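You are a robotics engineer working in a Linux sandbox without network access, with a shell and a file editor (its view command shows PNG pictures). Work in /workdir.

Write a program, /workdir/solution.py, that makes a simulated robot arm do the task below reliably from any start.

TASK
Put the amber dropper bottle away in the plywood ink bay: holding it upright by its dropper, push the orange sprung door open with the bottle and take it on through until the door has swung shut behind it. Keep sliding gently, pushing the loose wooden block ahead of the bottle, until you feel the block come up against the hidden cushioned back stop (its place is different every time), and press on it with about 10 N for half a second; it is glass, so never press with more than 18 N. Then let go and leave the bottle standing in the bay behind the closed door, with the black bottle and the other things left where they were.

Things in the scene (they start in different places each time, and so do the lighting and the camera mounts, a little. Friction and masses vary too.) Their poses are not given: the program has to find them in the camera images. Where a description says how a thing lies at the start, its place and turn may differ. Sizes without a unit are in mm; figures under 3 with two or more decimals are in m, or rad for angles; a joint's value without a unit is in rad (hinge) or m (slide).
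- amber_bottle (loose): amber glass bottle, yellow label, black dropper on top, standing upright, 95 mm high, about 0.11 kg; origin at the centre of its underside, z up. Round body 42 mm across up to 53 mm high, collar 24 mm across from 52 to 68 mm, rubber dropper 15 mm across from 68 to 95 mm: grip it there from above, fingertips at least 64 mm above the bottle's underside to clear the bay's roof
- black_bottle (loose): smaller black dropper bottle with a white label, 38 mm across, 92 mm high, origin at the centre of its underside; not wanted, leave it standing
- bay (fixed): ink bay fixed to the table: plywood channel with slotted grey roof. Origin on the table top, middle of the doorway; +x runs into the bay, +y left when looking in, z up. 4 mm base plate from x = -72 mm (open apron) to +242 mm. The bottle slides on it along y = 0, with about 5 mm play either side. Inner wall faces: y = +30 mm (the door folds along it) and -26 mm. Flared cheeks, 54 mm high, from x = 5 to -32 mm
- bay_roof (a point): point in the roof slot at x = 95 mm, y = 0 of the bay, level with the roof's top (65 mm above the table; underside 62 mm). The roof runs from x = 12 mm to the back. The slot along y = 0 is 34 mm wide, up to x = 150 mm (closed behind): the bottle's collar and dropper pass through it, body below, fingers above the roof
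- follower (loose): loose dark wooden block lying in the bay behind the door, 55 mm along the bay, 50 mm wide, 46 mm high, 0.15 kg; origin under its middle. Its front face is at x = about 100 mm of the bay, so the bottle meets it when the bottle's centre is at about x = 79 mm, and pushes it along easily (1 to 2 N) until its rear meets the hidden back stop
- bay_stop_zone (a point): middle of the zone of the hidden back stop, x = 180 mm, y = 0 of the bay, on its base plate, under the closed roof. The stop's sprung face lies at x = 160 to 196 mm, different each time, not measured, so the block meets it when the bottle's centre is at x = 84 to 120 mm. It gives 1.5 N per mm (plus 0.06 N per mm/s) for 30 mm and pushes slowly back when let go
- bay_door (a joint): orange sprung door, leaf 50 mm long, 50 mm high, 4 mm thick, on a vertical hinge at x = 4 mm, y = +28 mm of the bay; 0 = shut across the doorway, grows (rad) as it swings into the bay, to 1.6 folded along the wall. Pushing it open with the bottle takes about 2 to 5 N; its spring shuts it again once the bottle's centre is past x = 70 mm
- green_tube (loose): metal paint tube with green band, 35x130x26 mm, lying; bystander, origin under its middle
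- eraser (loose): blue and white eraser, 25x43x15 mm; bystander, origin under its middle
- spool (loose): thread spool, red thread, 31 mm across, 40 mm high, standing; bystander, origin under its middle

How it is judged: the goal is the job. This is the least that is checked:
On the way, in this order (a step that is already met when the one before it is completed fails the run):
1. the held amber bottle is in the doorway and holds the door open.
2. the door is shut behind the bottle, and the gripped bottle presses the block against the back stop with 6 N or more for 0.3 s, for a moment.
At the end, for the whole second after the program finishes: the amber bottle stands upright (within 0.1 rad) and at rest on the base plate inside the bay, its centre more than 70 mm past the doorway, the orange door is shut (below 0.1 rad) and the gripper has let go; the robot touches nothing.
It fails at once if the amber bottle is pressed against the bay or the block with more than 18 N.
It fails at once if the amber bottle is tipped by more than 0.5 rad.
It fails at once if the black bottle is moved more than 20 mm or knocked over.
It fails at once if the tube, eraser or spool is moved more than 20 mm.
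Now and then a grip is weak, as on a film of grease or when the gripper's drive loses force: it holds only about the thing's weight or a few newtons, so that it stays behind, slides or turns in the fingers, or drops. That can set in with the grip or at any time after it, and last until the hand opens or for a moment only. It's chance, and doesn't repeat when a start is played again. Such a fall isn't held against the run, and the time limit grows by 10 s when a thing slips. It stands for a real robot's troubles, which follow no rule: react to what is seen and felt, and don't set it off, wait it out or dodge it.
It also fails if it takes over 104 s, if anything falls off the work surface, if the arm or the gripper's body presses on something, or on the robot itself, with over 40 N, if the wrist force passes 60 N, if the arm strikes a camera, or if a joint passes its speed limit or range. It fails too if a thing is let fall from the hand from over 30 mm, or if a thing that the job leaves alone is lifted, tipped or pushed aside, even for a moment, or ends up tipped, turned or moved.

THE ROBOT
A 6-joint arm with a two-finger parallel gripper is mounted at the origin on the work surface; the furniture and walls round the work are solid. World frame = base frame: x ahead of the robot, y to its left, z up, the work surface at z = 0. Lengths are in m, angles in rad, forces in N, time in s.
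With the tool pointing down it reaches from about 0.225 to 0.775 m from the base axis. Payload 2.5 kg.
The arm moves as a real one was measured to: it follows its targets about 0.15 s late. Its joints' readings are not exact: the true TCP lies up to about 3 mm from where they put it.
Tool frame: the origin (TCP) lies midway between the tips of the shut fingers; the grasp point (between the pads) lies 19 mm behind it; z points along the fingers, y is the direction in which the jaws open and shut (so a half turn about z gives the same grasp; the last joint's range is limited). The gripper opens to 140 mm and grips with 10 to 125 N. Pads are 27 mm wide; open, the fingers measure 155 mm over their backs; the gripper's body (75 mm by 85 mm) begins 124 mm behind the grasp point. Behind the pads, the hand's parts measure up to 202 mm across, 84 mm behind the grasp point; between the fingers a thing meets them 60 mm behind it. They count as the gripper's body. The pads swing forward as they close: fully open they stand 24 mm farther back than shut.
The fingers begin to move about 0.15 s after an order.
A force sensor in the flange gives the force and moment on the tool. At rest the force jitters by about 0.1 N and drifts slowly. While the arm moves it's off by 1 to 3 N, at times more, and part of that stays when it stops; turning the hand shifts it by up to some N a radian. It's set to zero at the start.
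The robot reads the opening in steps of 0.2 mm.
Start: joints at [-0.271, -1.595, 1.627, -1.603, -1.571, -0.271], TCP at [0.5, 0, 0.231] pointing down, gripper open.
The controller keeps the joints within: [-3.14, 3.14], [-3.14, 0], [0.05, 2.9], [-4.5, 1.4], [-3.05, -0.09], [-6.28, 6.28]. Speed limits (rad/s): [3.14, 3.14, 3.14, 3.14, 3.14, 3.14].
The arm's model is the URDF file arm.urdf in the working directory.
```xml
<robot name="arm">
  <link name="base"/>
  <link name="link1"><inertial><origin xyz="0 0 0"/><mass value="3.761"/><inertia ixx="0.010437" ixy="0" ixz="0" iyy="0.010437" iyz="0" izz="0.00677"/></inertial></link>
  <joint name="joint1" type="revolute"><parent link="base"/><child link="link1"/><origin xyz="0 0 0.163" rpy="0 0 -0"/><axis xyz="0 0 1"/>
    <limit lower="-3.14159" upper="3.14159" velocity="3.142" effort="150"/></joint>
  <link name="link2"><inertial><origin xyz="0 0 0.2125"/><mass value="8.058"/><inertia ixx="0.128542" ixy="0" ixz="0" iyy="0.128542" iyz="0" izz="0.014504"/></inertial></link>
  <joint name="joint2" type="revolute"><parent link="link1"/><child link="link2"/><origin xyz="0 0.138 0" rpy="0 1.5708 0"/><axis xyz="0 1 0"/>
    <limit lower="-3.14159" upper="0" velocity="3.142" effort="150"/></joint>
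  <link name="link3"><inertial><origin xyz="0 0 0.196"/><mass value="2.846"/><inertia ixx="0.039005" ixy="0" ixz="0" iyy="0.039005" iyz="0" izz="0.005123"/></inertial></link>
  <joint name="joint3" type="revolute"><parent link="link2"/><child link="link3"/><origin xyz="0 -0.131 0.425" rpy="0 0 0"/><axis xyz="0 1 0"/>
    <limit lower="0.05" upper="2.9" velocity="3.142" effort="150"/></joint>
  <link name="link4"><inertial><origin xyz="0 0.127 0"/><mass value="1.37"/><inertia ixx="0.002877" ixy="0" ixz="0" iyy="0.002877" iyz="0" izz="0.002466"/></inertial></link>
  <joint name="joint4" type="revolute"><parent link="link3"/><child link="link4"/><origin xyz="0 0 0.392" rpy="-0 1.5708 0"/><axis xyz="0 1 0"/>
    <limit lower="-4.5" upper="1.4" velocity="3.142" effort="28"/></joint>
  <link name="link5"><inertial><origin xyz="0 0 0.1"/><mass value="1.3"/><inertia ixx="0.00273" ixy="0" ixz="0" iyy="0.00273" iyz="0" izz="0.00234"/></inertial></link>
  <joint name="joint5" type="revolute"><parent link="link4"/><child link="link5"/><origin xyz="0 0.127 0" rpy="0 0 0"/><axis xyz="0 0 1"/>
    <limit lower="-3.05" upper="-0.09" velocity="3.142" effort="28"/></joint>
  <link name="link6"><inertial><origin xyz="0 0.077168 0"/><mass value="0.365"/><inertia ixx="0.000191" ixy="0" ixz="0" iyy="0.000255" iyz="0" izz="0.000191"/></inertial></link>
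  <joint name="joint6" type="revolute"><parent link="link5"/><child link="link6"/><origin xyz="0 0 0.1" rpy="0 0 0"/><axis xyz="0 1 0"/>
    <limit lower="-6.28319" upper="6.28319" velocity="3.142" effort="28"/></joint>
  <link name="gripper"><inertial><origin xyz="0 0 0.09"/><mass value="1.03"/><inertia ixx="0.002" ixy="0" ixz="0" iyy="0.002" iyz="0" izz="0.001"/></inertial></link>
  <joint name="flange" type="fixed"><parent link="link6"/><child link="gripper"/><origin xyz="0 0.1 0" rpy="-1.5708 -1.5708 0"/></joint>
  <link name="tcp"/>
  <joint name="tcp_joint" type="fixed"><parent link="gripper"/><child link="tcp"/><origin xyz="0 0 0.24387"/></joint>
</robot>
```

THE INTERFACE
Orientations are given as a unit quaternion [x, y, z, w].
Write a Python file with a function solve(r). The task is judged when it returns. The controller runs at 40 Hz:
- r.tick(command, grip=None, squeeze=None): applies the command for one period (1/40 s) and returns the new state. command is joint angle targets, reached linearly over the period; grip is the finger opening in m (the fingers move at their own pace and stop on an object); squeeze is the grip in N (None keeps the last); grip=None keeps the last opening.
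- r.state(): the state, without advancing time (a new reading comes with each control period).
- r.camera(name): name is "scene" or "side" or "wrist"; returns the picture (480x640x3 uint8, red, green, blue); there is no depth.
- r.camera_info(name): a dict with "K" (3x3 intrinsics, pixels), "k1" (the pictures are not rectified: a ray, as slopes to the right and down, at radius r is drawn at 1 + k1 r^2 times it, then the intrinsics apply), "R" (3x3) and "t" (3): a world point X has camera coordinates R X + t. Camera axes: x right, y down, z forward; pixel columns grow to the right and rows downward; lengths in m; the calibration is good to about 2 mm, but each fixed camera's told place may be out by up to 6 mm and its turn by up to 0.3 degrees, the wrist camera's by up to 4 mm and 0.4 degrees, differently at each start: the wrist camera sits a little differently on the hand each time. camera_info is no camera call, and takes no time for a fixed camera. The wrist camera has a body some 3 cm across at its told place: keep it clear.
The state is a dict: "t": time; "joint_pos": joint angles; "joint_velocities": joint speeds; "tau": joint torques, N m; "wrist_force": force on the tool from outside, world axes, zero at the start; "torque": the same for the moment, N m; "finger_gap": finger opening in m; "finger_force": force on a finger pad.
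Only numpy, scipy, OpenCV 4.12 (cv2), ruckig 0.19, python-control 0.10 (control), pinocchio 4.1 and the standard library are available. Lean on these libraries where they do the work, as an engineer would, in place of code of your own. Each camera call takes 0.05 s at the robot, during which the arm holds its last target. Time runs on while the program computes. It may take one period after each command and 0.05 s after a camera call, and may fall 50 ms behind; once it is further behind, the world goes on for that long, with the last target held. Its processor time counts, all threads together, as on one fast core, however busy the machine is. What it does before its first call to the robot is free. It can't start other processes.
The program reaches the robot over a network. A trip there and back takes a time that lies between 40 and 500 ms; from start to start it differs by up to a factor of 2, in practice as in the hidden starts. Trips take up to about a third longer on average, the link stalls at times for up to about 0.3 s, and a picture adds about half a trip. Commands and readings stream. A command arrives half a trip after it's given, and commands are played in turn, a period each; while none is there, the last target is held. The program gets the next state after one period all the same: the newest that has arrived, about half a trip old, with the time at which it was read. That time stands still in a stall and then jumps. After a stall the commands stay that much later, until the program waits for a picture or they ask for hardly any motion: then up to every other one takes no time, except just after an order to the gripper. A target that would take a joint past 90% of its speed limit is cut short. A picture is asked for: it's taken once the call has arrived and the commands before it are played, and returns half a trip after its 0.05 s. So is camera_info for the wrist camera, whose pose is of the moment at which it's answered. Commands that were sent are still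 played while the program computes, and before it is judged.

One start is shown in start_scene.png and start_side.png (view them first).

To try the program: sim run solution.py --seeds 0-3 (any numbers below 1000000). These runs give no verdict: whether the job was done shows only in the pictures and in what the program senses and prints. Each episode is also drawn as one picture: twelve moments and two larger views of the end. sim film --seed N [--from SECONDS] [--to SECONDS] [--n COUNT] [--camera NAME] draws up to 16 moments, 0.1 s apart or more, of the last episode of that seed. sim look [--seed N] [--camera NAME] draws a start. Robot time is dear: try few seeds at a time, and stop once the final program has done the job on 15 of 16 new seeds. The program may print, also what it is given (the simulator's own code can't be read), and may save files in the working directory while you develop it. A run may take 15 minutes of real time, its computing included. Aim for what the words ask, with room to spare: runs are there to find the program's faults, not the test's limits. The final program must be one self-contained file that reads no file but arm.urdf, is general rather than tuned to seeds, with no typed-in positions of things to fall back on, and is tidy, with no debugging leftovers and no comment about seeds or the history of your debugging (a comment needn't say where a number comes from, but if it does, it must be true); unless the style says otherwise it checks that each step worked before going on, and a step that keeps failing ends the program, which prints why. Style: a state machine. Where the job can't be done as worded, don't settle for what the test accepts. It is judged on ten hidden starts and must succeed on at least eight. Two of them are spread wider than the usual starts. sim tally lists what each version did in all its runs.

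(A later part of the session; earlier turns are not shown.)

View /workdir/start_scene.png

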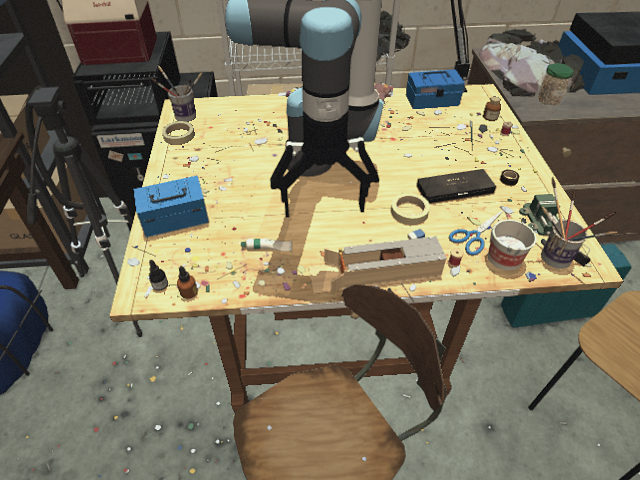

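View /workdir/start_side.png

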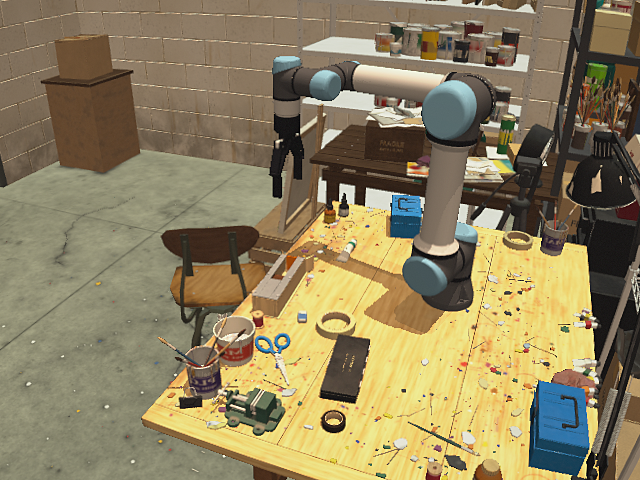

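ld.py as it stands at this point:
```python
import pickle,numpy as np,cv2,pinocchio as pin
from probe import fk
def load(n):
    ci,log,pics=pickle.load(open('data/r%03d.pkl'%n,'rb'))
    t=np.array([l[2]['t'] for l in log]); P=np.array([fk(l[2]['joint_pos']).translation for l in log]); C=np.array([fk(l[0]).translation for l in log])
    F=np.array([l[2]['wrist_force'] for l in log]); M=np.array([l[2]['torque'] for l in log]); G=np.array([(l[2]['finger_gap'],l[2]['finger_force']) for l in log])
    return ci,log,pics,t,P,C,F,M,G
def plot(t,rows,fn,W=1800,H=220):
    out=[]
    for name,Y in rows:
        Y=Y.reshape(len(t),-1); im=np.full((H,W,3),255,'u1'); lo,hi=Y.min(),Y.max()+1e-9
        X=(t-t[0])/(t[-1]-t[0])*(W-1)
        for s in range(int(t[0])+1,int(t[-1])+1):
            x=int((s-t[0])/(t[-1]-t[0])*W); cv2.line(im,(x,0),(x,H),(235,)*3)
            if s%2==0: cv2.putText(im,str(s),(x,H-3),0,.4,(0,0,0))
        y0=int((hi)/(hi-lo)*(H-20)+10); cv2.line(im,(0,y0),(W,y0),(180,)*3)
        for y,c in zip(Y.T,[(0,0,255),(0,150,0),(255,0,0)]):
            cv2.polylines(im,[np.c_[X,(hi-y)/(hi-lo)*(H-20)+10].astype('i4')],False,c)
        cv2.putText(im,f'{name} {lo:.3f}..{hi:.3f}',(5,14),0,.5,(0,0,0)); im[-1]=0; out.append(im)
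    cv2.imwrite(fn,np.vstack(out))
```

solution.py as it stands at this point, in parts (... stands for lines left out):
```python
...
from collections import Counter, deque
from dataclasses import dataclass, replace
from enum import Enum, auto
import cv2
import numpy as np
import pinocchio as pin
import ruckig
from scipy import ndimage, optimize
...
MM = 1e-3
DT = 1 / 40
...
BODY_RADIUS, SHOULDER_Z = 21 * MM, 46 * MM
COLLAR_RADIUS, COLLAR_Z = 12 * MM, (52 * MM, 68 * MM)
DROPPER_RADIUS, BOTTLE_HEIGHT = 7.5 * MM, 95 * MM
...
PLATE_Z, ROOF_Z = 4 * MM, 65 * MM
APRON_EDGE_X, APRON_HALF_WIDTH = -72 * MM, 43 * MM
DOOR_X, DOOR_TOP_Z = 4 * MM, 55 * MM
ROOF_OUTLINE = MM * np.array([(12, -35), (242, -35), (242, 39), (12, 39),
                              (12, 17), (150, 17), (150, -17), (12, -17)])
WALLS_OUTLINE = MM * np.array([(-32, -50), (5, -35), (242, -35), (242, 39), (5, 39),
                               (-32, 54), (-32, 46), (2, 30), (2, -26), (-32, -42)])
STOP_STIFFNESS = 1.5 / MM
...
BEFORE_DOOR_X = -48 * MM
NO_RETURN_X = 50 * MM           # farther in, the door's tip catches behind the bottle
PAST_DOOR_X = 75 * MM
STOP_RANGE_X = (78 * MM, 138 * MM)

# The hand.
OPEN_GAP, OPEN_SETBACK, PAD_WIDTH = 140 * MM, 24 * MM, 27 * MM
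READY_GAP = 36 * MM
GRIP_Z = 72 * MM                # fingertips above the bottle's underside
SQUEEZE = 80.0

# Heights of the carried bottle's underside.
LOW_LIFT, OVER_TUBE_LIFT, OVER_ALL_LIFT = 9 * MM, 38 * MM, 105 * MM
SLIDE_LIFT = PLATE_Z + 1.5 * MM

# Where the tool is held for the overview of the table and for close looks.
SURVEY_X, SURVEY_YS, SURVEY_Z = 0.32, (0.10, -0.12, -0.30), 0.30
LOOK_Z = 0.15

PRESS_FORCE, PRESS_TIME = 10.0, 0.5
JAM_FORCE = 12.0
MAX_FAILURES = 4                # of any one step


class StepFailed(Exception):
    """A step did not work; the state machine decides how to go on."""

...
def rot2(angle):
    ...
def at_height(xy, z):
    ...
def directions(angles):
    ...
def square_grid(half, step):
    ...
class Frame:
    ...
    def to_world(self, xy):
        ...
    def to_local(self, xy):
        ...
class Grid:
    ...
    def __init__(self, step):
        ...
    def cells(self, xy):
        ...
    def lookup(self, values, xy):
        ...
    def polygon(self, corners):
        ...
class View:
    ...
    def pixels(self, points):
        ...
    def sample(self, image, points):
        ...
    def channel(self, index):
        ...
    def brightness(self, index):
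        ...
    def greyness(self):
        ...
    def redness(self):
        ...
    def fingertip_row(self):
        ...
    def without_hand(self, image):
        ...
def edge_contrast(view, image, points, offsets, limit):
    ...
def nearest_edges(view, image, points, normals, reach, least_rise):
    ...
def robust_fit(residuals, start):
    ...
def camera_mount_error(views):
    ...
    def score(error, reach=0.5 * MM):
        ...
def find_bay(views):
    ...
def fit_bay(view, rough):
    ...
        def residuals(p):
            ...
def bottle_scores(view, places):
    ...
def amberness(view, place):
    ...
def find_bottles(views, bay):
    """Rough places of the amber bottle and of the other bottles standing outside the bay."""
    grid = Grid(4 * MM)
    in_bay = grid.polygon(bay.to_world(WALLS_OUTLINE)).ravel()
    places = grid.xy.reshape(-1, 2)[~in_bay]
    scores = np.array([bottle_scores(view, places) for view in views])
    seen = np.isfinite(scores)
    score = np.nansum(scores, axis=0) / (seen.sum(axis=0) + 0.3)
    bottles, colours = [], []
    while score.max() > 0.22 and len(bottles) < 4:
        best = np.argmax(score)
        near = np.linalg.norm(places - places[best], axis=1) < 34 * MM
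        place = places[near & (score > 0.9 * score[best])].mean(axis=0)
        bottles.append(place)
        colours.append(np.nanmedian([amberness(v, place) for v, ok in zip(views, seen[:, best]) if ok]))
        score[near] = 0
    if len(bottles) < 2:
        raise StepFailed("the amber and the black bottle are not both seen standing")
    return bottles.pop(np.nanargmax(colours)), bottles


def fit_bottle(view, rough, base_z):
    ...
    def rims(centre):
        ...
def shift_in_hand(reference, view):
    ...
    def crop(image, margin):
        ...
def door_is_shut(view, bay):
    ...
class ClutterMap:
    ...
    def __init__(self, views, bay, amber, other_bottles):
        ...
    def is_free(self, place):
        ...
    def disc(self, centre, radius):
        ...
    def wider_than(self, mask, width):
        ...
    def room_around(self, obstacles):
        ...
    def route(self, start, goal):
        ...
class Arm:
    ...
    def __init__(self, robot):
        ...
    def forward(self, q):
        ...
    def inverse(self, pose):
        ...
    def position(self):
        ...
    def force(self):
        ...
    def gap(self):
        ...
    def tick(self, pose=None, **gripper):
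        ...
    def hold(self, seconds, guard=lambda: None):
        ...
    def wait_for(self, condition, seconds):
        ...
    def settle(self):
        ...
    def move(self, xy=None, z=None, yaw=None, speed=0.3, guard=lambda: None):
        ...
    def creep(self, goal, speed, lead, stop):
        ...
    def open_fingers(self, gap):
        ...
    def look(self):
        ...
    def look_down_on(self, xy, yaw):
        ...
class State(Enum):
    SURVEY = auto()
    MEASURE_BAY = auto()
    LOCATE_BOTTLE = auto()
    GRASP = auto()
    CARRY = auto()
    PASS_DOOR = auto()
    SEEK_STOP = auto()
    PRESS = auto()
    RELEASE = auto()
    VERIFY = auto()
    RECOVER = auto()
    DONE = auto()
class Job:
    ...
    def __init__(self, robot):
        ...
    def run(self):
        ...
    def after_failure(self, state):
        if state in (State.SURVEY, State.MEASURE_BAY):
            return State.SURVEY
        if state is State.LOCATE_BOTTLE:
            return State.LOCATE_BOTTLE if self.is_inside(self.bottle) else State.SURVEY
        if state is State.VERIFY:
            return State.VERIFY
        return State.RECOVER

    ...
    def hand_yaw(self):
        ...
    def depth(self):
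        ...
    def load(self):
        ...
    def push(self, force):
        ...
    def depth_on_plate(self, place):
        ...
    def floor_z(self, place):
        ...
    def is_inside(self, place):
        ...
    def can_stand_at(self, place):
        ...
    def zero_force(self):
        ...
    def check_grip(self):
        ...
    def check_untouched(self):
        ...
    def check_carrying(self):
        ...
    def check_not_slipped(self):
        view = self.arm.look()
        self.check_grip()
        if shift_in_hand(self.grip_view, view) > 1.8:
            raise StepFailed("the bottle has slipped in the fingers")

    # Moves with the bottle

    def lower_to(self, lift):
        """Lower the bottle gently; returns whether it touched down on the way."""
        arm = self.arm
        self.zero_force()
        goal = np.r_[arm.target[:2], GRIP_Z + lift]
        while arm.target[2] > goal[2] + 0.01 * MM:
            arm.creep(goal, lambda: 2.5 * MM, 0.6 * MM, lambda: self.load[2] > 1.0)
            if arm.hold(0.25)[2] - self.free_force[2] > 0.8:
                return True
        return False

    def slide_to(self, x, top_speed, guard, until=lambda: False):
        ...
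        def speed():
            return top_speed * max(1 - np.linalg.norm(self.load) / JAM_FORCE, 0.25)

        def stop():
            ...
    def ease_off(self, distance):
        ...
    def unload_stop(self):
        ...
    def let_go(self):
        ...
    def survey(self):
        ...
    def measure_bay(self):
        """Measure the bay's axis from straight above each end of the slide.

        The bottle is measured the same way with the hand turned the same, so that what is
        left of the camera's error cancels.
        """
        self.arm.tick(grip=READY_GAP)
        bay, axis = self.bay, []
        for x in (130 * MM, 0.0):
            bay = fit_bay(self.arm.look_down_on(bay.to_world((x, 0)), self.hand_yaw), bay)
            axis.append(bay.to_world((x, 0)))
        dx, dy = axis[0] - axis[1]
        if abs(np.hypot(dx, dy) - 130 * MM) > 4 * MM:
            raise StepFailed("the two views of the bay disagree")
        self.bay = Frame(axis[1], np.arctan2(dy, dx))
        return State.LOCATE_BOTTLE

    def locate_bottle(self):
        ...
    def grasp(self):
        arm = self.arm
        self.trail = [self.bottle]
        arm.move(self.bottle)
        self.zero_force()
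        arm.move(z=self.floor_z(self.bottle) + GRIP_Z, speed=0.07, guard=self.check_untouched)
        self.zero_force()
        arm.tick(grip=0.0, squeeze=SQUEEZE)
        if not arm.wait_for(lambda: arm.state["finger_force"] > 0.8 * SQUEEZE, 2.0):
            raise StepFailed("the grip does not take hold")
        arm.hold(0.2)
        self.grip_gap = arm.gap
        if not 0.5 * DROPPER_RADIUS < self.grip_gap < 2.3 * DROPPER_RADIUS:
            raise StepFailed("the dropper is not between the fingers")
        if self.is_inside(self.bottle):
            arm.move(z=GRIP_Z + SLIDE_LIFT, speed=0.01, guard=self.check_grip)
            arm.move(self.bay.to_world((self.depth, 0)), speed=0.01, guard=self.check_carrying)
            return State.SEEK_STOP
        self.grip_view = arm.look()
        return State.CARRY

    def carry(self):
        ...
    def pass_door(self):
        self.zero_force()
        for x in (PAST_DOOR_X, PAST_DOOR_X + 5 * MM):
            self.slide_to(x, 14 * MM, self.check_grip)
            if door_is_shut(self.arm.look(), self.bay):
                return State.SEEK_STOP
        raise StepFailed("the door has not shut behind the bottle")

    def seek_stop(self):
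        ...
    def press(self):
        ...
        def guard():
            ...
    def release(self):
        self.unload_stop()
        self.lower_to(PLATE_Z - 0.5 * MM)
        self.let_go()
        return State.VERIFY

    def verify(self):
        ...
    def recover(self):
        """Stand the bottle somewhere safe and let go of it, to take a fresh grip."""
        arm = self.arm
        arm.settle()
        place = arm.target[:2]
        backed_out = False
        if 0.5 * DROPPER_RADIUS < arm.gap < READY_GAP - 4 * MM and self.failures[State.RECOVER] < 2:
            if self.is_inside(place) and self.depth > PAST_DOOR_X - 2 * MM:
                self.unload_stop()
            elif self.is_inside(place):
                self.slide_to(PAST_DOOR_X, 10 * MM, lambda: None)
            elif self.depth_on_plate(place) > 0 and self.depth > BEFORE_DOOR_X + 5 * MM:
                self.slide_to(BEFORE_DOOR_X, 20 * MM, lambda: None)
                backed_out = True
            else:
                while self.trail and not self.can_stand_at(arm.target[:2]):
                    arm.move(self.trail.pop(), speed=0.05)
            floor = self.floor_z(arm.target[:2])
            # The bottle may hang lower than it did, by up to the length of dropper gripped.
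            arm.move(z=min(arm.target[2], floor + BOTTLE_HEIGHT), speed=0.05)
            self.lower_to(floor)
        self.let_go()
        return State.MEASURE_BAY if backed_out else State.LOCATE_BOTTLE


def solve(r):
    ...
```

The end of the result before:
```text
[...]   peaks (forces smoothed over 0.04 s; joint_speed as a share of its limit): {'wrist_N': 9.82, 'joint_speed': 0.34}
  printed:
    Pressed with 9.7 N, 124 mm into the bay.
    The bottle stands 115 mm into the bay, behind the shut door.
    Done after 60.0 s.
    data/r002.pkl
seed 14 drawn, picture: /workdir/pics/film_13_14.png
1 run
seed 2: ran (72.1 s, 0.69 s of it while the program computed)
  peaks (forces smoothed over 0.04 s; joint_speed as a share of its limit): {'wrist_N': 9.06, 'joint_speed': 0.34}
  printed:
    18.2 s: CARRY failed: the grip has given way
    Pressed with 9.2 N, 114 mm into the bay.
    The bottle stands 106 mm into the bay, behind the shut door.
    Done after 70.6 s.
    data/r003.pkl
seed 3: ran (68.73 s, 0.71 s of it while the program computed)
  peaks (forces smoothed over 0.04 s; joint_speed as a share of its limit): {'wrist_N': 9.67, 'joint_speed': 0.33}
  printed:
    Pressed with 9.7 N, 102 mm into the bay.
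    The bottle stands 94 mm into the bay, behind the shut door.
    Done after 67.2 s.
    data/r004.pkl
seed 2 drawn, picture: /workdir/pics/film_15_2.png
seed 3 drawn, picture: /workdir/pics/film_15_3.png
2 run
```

```bash
cd /workdir; cat > pl.py <<'E'
from ld import *
import sys
out=[]
for n in map(int,sys.argv[1:]):
  ci,log,pics,t,P,C,F,M,G=load(n); k=t>12
  plot(t[k],[(f'{n} z',np.c_[np.minimum(P[k,2],.09)]-.07),('F',F[k]),('M',M[k]),('gap/ff',np.c_[np.minimum(G[k,0],.02)*4000,G[k,1]])],'m.png',H=130); out.append(cv2.imread('m.png'))
cv2.imwrite('m.png',np.vstack(out))
E
python3 pl.py 2 3 4
```

View /workdir/m.png

View /workdir/pics/film_15_3.png

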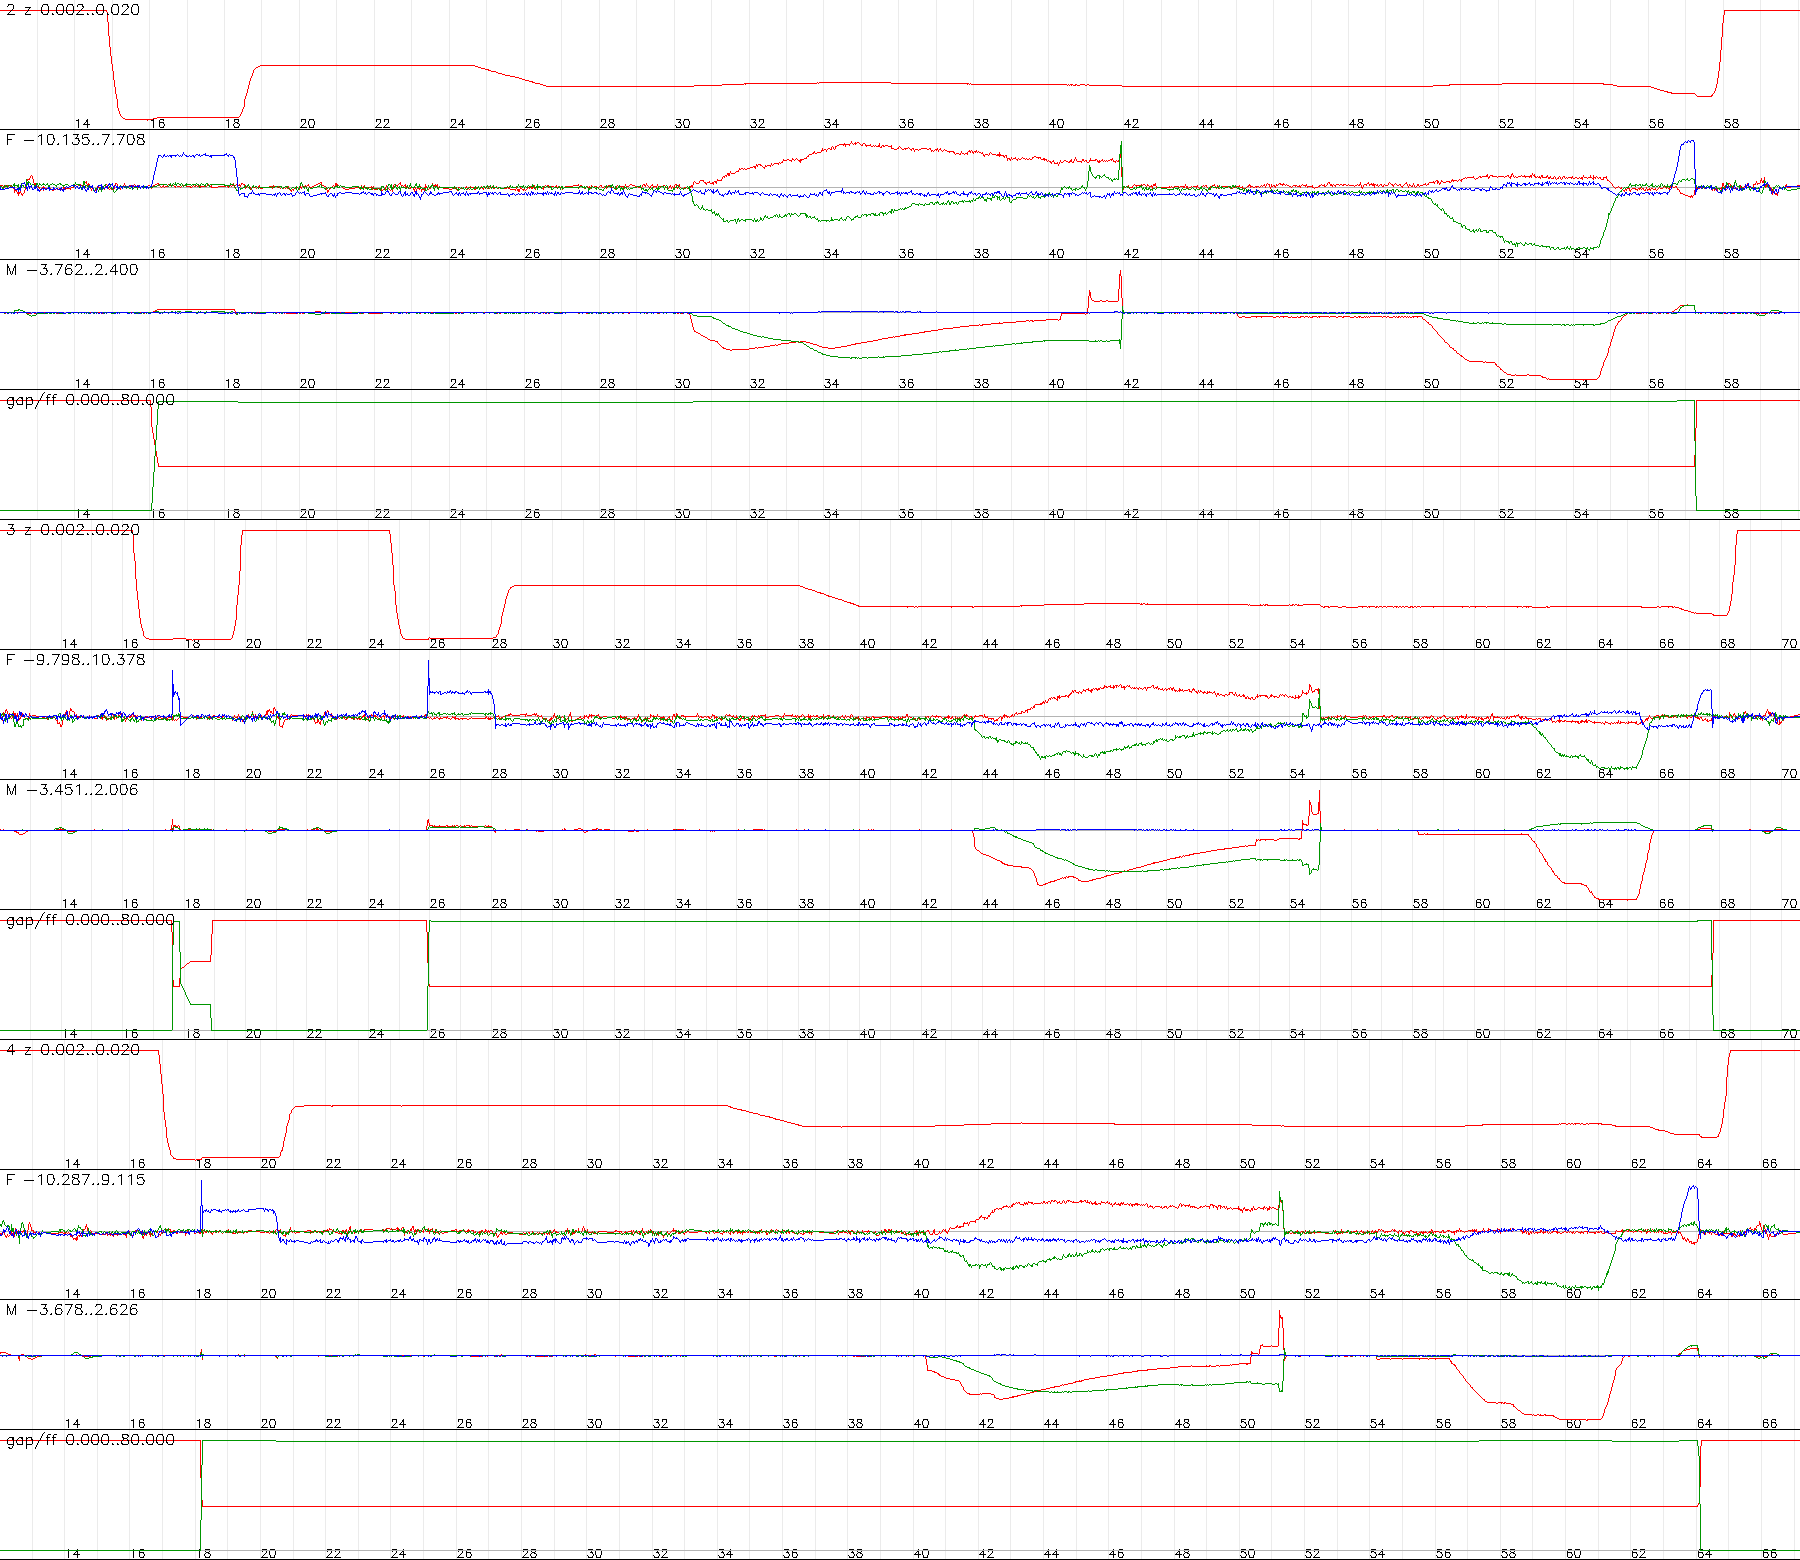

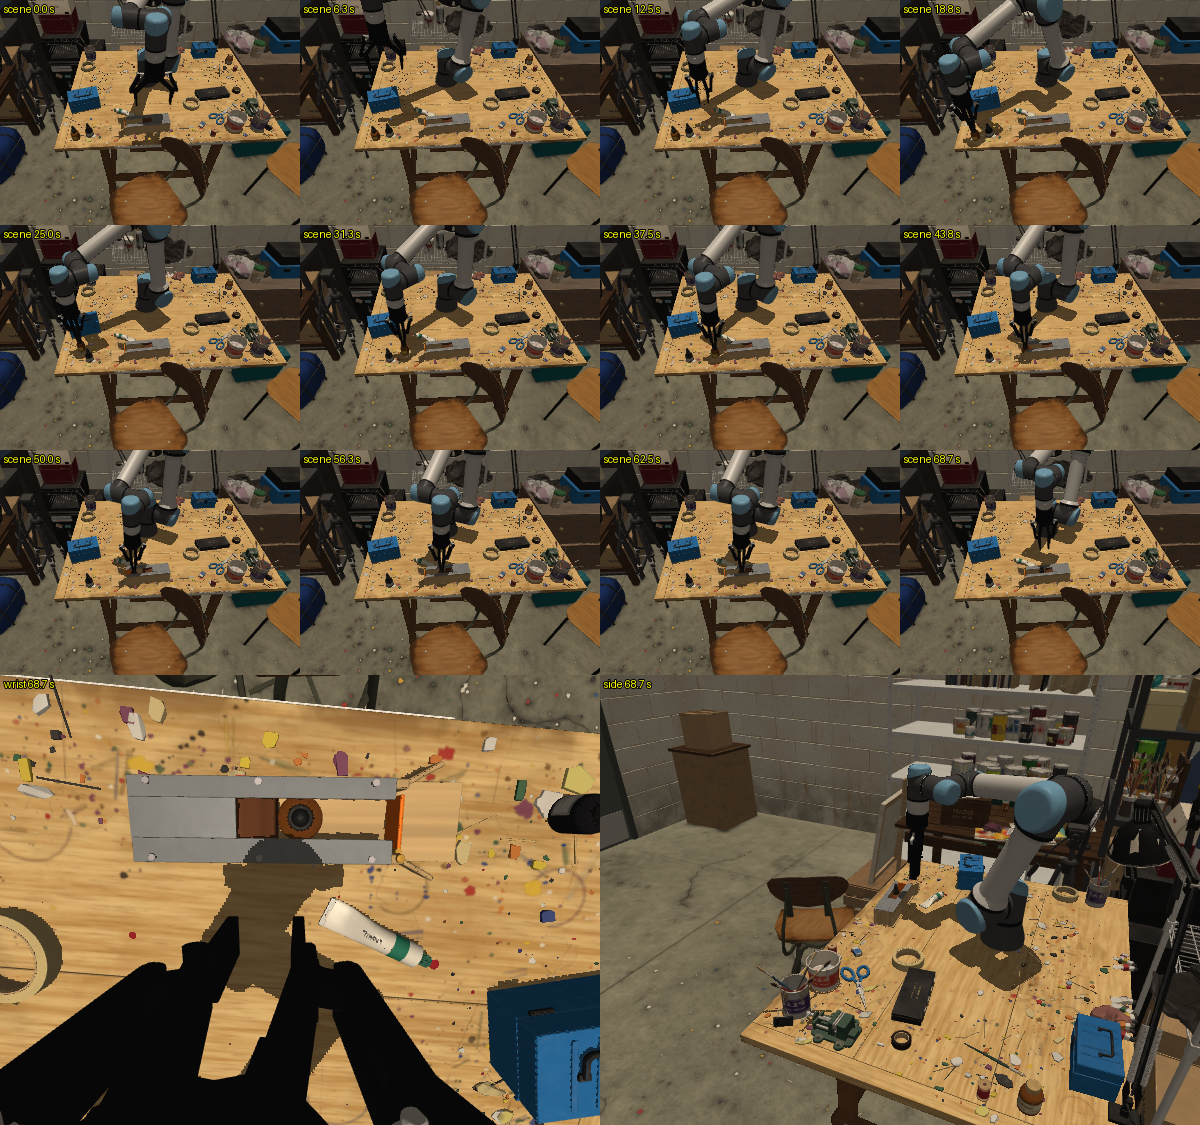

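```bash
cd /workdir; python3 - <<'E'
s=open('solution.py').read()
def rep(a,b):
    global s
    assert s.count(a)==1,a
    s=s.replace(a,b)
rep("JAM_FORCE = 12.0","JAM_FORCE = 13.0")
rep("SQUEEZE = 80.0","TOUCH_SQUEEZE, SQUEEZE = 15.0, 80.0")
rep("def lower_to(self, lift):","def lower_to(self, lift, lead=0.6 * MM):")
rep("lambda: 2.5 * MM, 0.6 * MM, lambda","lambda: 4 * lead, lead, lambda")
rep("self.lower_to(PLATE_Z - 0.5 * MM)","self.lower_to(PLATE_Z - 0.5 * MM, lead=0.3 * MM)")
rep("max(1 - np.linalg.norm(self.load) / JAM_FORCE, 0.25)","max(1 - abs(self.push(arm.force)) / PRESS_FORCE, 0.3)")
rep("self.slide_to(x, 14 * MM,","self.slide_to(x, 15 * MM,")
rep('''        arm.tick(grip=0.0, squeeze=SQUEEZE)
        if not arm.wait_for(lambda: arm.state["finger_force"] > 0.8 * SQUEEZE, 2.0):
            raise StepFailed("the grip does not take hold")
''','''        for squeeze in (TOUCH_SQUEEZE, SQUEEZE):
            arm.tick(grip=0.0, squeeze=squeeze)
            if not arm.wait_for(lambda: arm.state["finger_force"] > 0.7 * squeeze, 2.0):
                raise StepFailed("the grip does not take hold")
''')
rep("        backed_out = False\n","")
rep("                backed_out = True\n","")
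rep("return State.MEASURE_BAY if backed_out else State.LOCATE_BOTTLE","return State.LOCATE_BOTTLE")
rep("    return bottles.pop(np.nanargmax(colours)), bottles","    return bottles.pop(np.nanargmax(colours[:2])), bottles")
open('solution.py','w').write(s)
E
cat > inj.py <<'E'


_sh=shift_in_hand; _SH=[]
def shift_in_hand(a,b):
    v=_sh(a,b); _SH.append(round(float(v),1)); return v
_run=Job.run
def _r(job):
    rob=job.arm.robot; tick=rob.tick; st={'on':False,'used':False,'n':0}
    def t(q,**k):
        held=job.grip_gap is not None and job.arm.gap<.012
        if not st['used'] and held and COND(job): st.update(on=True,used=True); print('inject',job.arm.state['t'],job.depth)
        if st['on'] and k.get('grip',0)>.02: st['on']=False
        if st['on']:
            st['n']+=1
            if KIND=='drive': k['squeeze']=10
            elif st['n']==1: k['grip']=.016
            elif st['n']==10: k['grip']=0.
        s=tick(q,**k)
        if KIND=='slip' and st['on'] and st['n']<45: s=dict(s,finger_gap=job.grip_gap,finger_force=80.)
        return s
    rob.tick=t
    _run(job); print('shifts',_SH)
Job.run=_r
E
go(){ (cat solution.py; echo "KIND='$2'; COND=lambda j: $3"; cat inj.py rec.py) > dev.py; sim run dev.py --seeds $1; }
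go 4 drive "j.depth>8"; go 5 slip "len(j.trail)==2 and np.linalg.norm(j.arm.target[:2]-j.trail[-1])>.002"; go 6 drive "j.depth>80 and j.push(j.arm.force)>6.5"; go 9 drive "j.depth>50"
```

```text
seed 4: ran (57.43 s, 0.68 s of it while the program computed)
  peaks (forces smoothed over 0.04 s; joint_speed as a share of its limit): {'wrist_N': 9.76, 'joint_speed': 0.34}
  printed:
    Pressed with 9.6 N, 104 mm into the bay.
    The bottle stands 95 mm into the bay, behind the shut door.
    Done after 56.0 s.
    shifts [0.6, 1.3, 0.8, 0.8]
    data/r005.pkl
seed 4 drawn, picture: /workdir/pics/film_16_4.png
1 run
seed 5: ran (80.74 s, 0.78 s of it while the program computed)
  peaks (forces smoothed over 0.04 s; joint_speed as a share of its limit): {'wrist_N': 9.42, 'joint_speed': 0.34}
  printed:
    18.1 s: CARRY failed: the grip has given way
    inject 32.2 -0.1780730113837987
    32.9 s: CARRY failed: something is in the way
    Pressed with 9.3 N, 102 mm into the bay.
    The bottle stands 94 mm into the bay, behind the shut door.
    Done after 79.2 s.
    shifts [0.2, 0.2, 0.4, 0.2, 0.2, 0.0]
    data/r006.pkl
seed 5 drawn, picture: /workdir/pics/film_17_5.png
1 run
seed 6: ran (63.14 s, 0.73 s of it while the program computed)
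  peaks (forces smoothed over 0.04 s; joint_speed as a share of its limit): {'wrist_N': 9.94, 'joint_speed': 0.34}
  printed:
    Pressed with 9.9 N, 109 mm into the bay.
    The bottle stands 100 mm into the bay, behind the shut door.
    Done after 61.5 s.
    shifts [0.0, 0.2, 0.0, 0.0]
    data/r007.pkl
seed 6 drawn, picture: /workdir/pics/film_18_6.png
1 run
seed 9: ran (60.57 s, 0.66 s of it while the program computed)
  peaks (forces smoothed over 0.04 s; joint_speed as a share of its limit): {'wrist_N': 9.82, 'joint_speed': 0.34}
  printed:
    Pressed with 9.6 N, 102 mm into the bay.
    The bottle stands 94 mm into the bay, behind the shut door.
    Done after 59.1 s.
    shifts [0.6, 0.0, 0.4, 0.2, 0.2]
    data/r008.pkl
seed 9 drawn, picture: /workdir/pics/film_19_9.png
1 run
```

```bash
cd /workdir; go(){ (cat solution.py; echo "KIND='$2'; COND=lambda j: $3"; cat inj.py rec.py) > dev.py; sim run dev.py --seeds $1; }
go 10 drive "j.depth>.008"; go 11 drive "j.depth>.08 and j.push(j.arm.force)>6.5"; go 12 drive "j.depth>.05"; python3 pl.py 6 9 10 11
python3 -c "
from ld import *
p=load(5)[2]
cv2.imwrite('m1.png',np.hstack([cv2.resize(x[1][180:290,235:345],None,fx=3.3,fy=3.3) for x in p[6:11]])[...,::-1])"
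```

View /workdir/m.png

View /workdir/m1.png

```text
seed 10: ran (76.49 s, 0.74 s of it while the program computed)
  peaks (forces smoothed over 0.04 s; joint_speed as a share of its limit): {'wrist_N': 9.87, 'joint_speed': 0.34}
  printed:
    20.4 s: GRASP failed: the grip does not take hold
    inject 50.275 0.008011127626656019
    Pressed with 9.8 N, 127 mm into the bay.
    The bottle stands 119 mm into the bay, behind the shut door.
    Done after 75.0 s.
    shifts [0.0, 0.2, 0.5, 0.8, 0.0, 0.2]
    data/r009.pkl
seed 10 drawn, picture: /workdir/pics/film_20_10.png
1 run
seed 11: ran (72.23 s, 0.72 s of it while the program computed)
  peaks (forces smoothed over 0.04 s; joint_speed as a share of its limit): {'wrist_N': 9.96, 'joint_speed': 0.34}
  printed:
    20.3 s: GRASP failed: the grip does not take hold
    inject 60.2583 0.10041625796539923
    Pressed with 9.5 N, 103 mm into the bay.
    The bottle stands 94 mm into the bay, behind the shut door.
    Done after 70.7 s.
    shifts [0.0, 0.2, 0.0, 0.0]
    data/r010.pkl
seed 11 drawn, picture: /workdir/pics/film_21_11.png
1 run
seed 12: ran (59.68 s, 0.67 s of it while the program computed)
  peaks (forces smoothed over 0.04 s; joint_speed as a share of its limit): {'wrist_N': 9.5, 'joint_speed': 0.33}
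  printed:
    inject 43.1667 0.05018890809272088
    Pressed with 9.4 N, 101 mm into the bay.
    The bottle stands 92 mm into the bay, behind the shut door.
    Done after 58.2 s.
    shifts [0.4, 0.2, 0.2, 0.2, 0.2]
    data/r011.pkl
seed 12 drawn, picture: /workdir/pics/film_22_12.png
1 run
```

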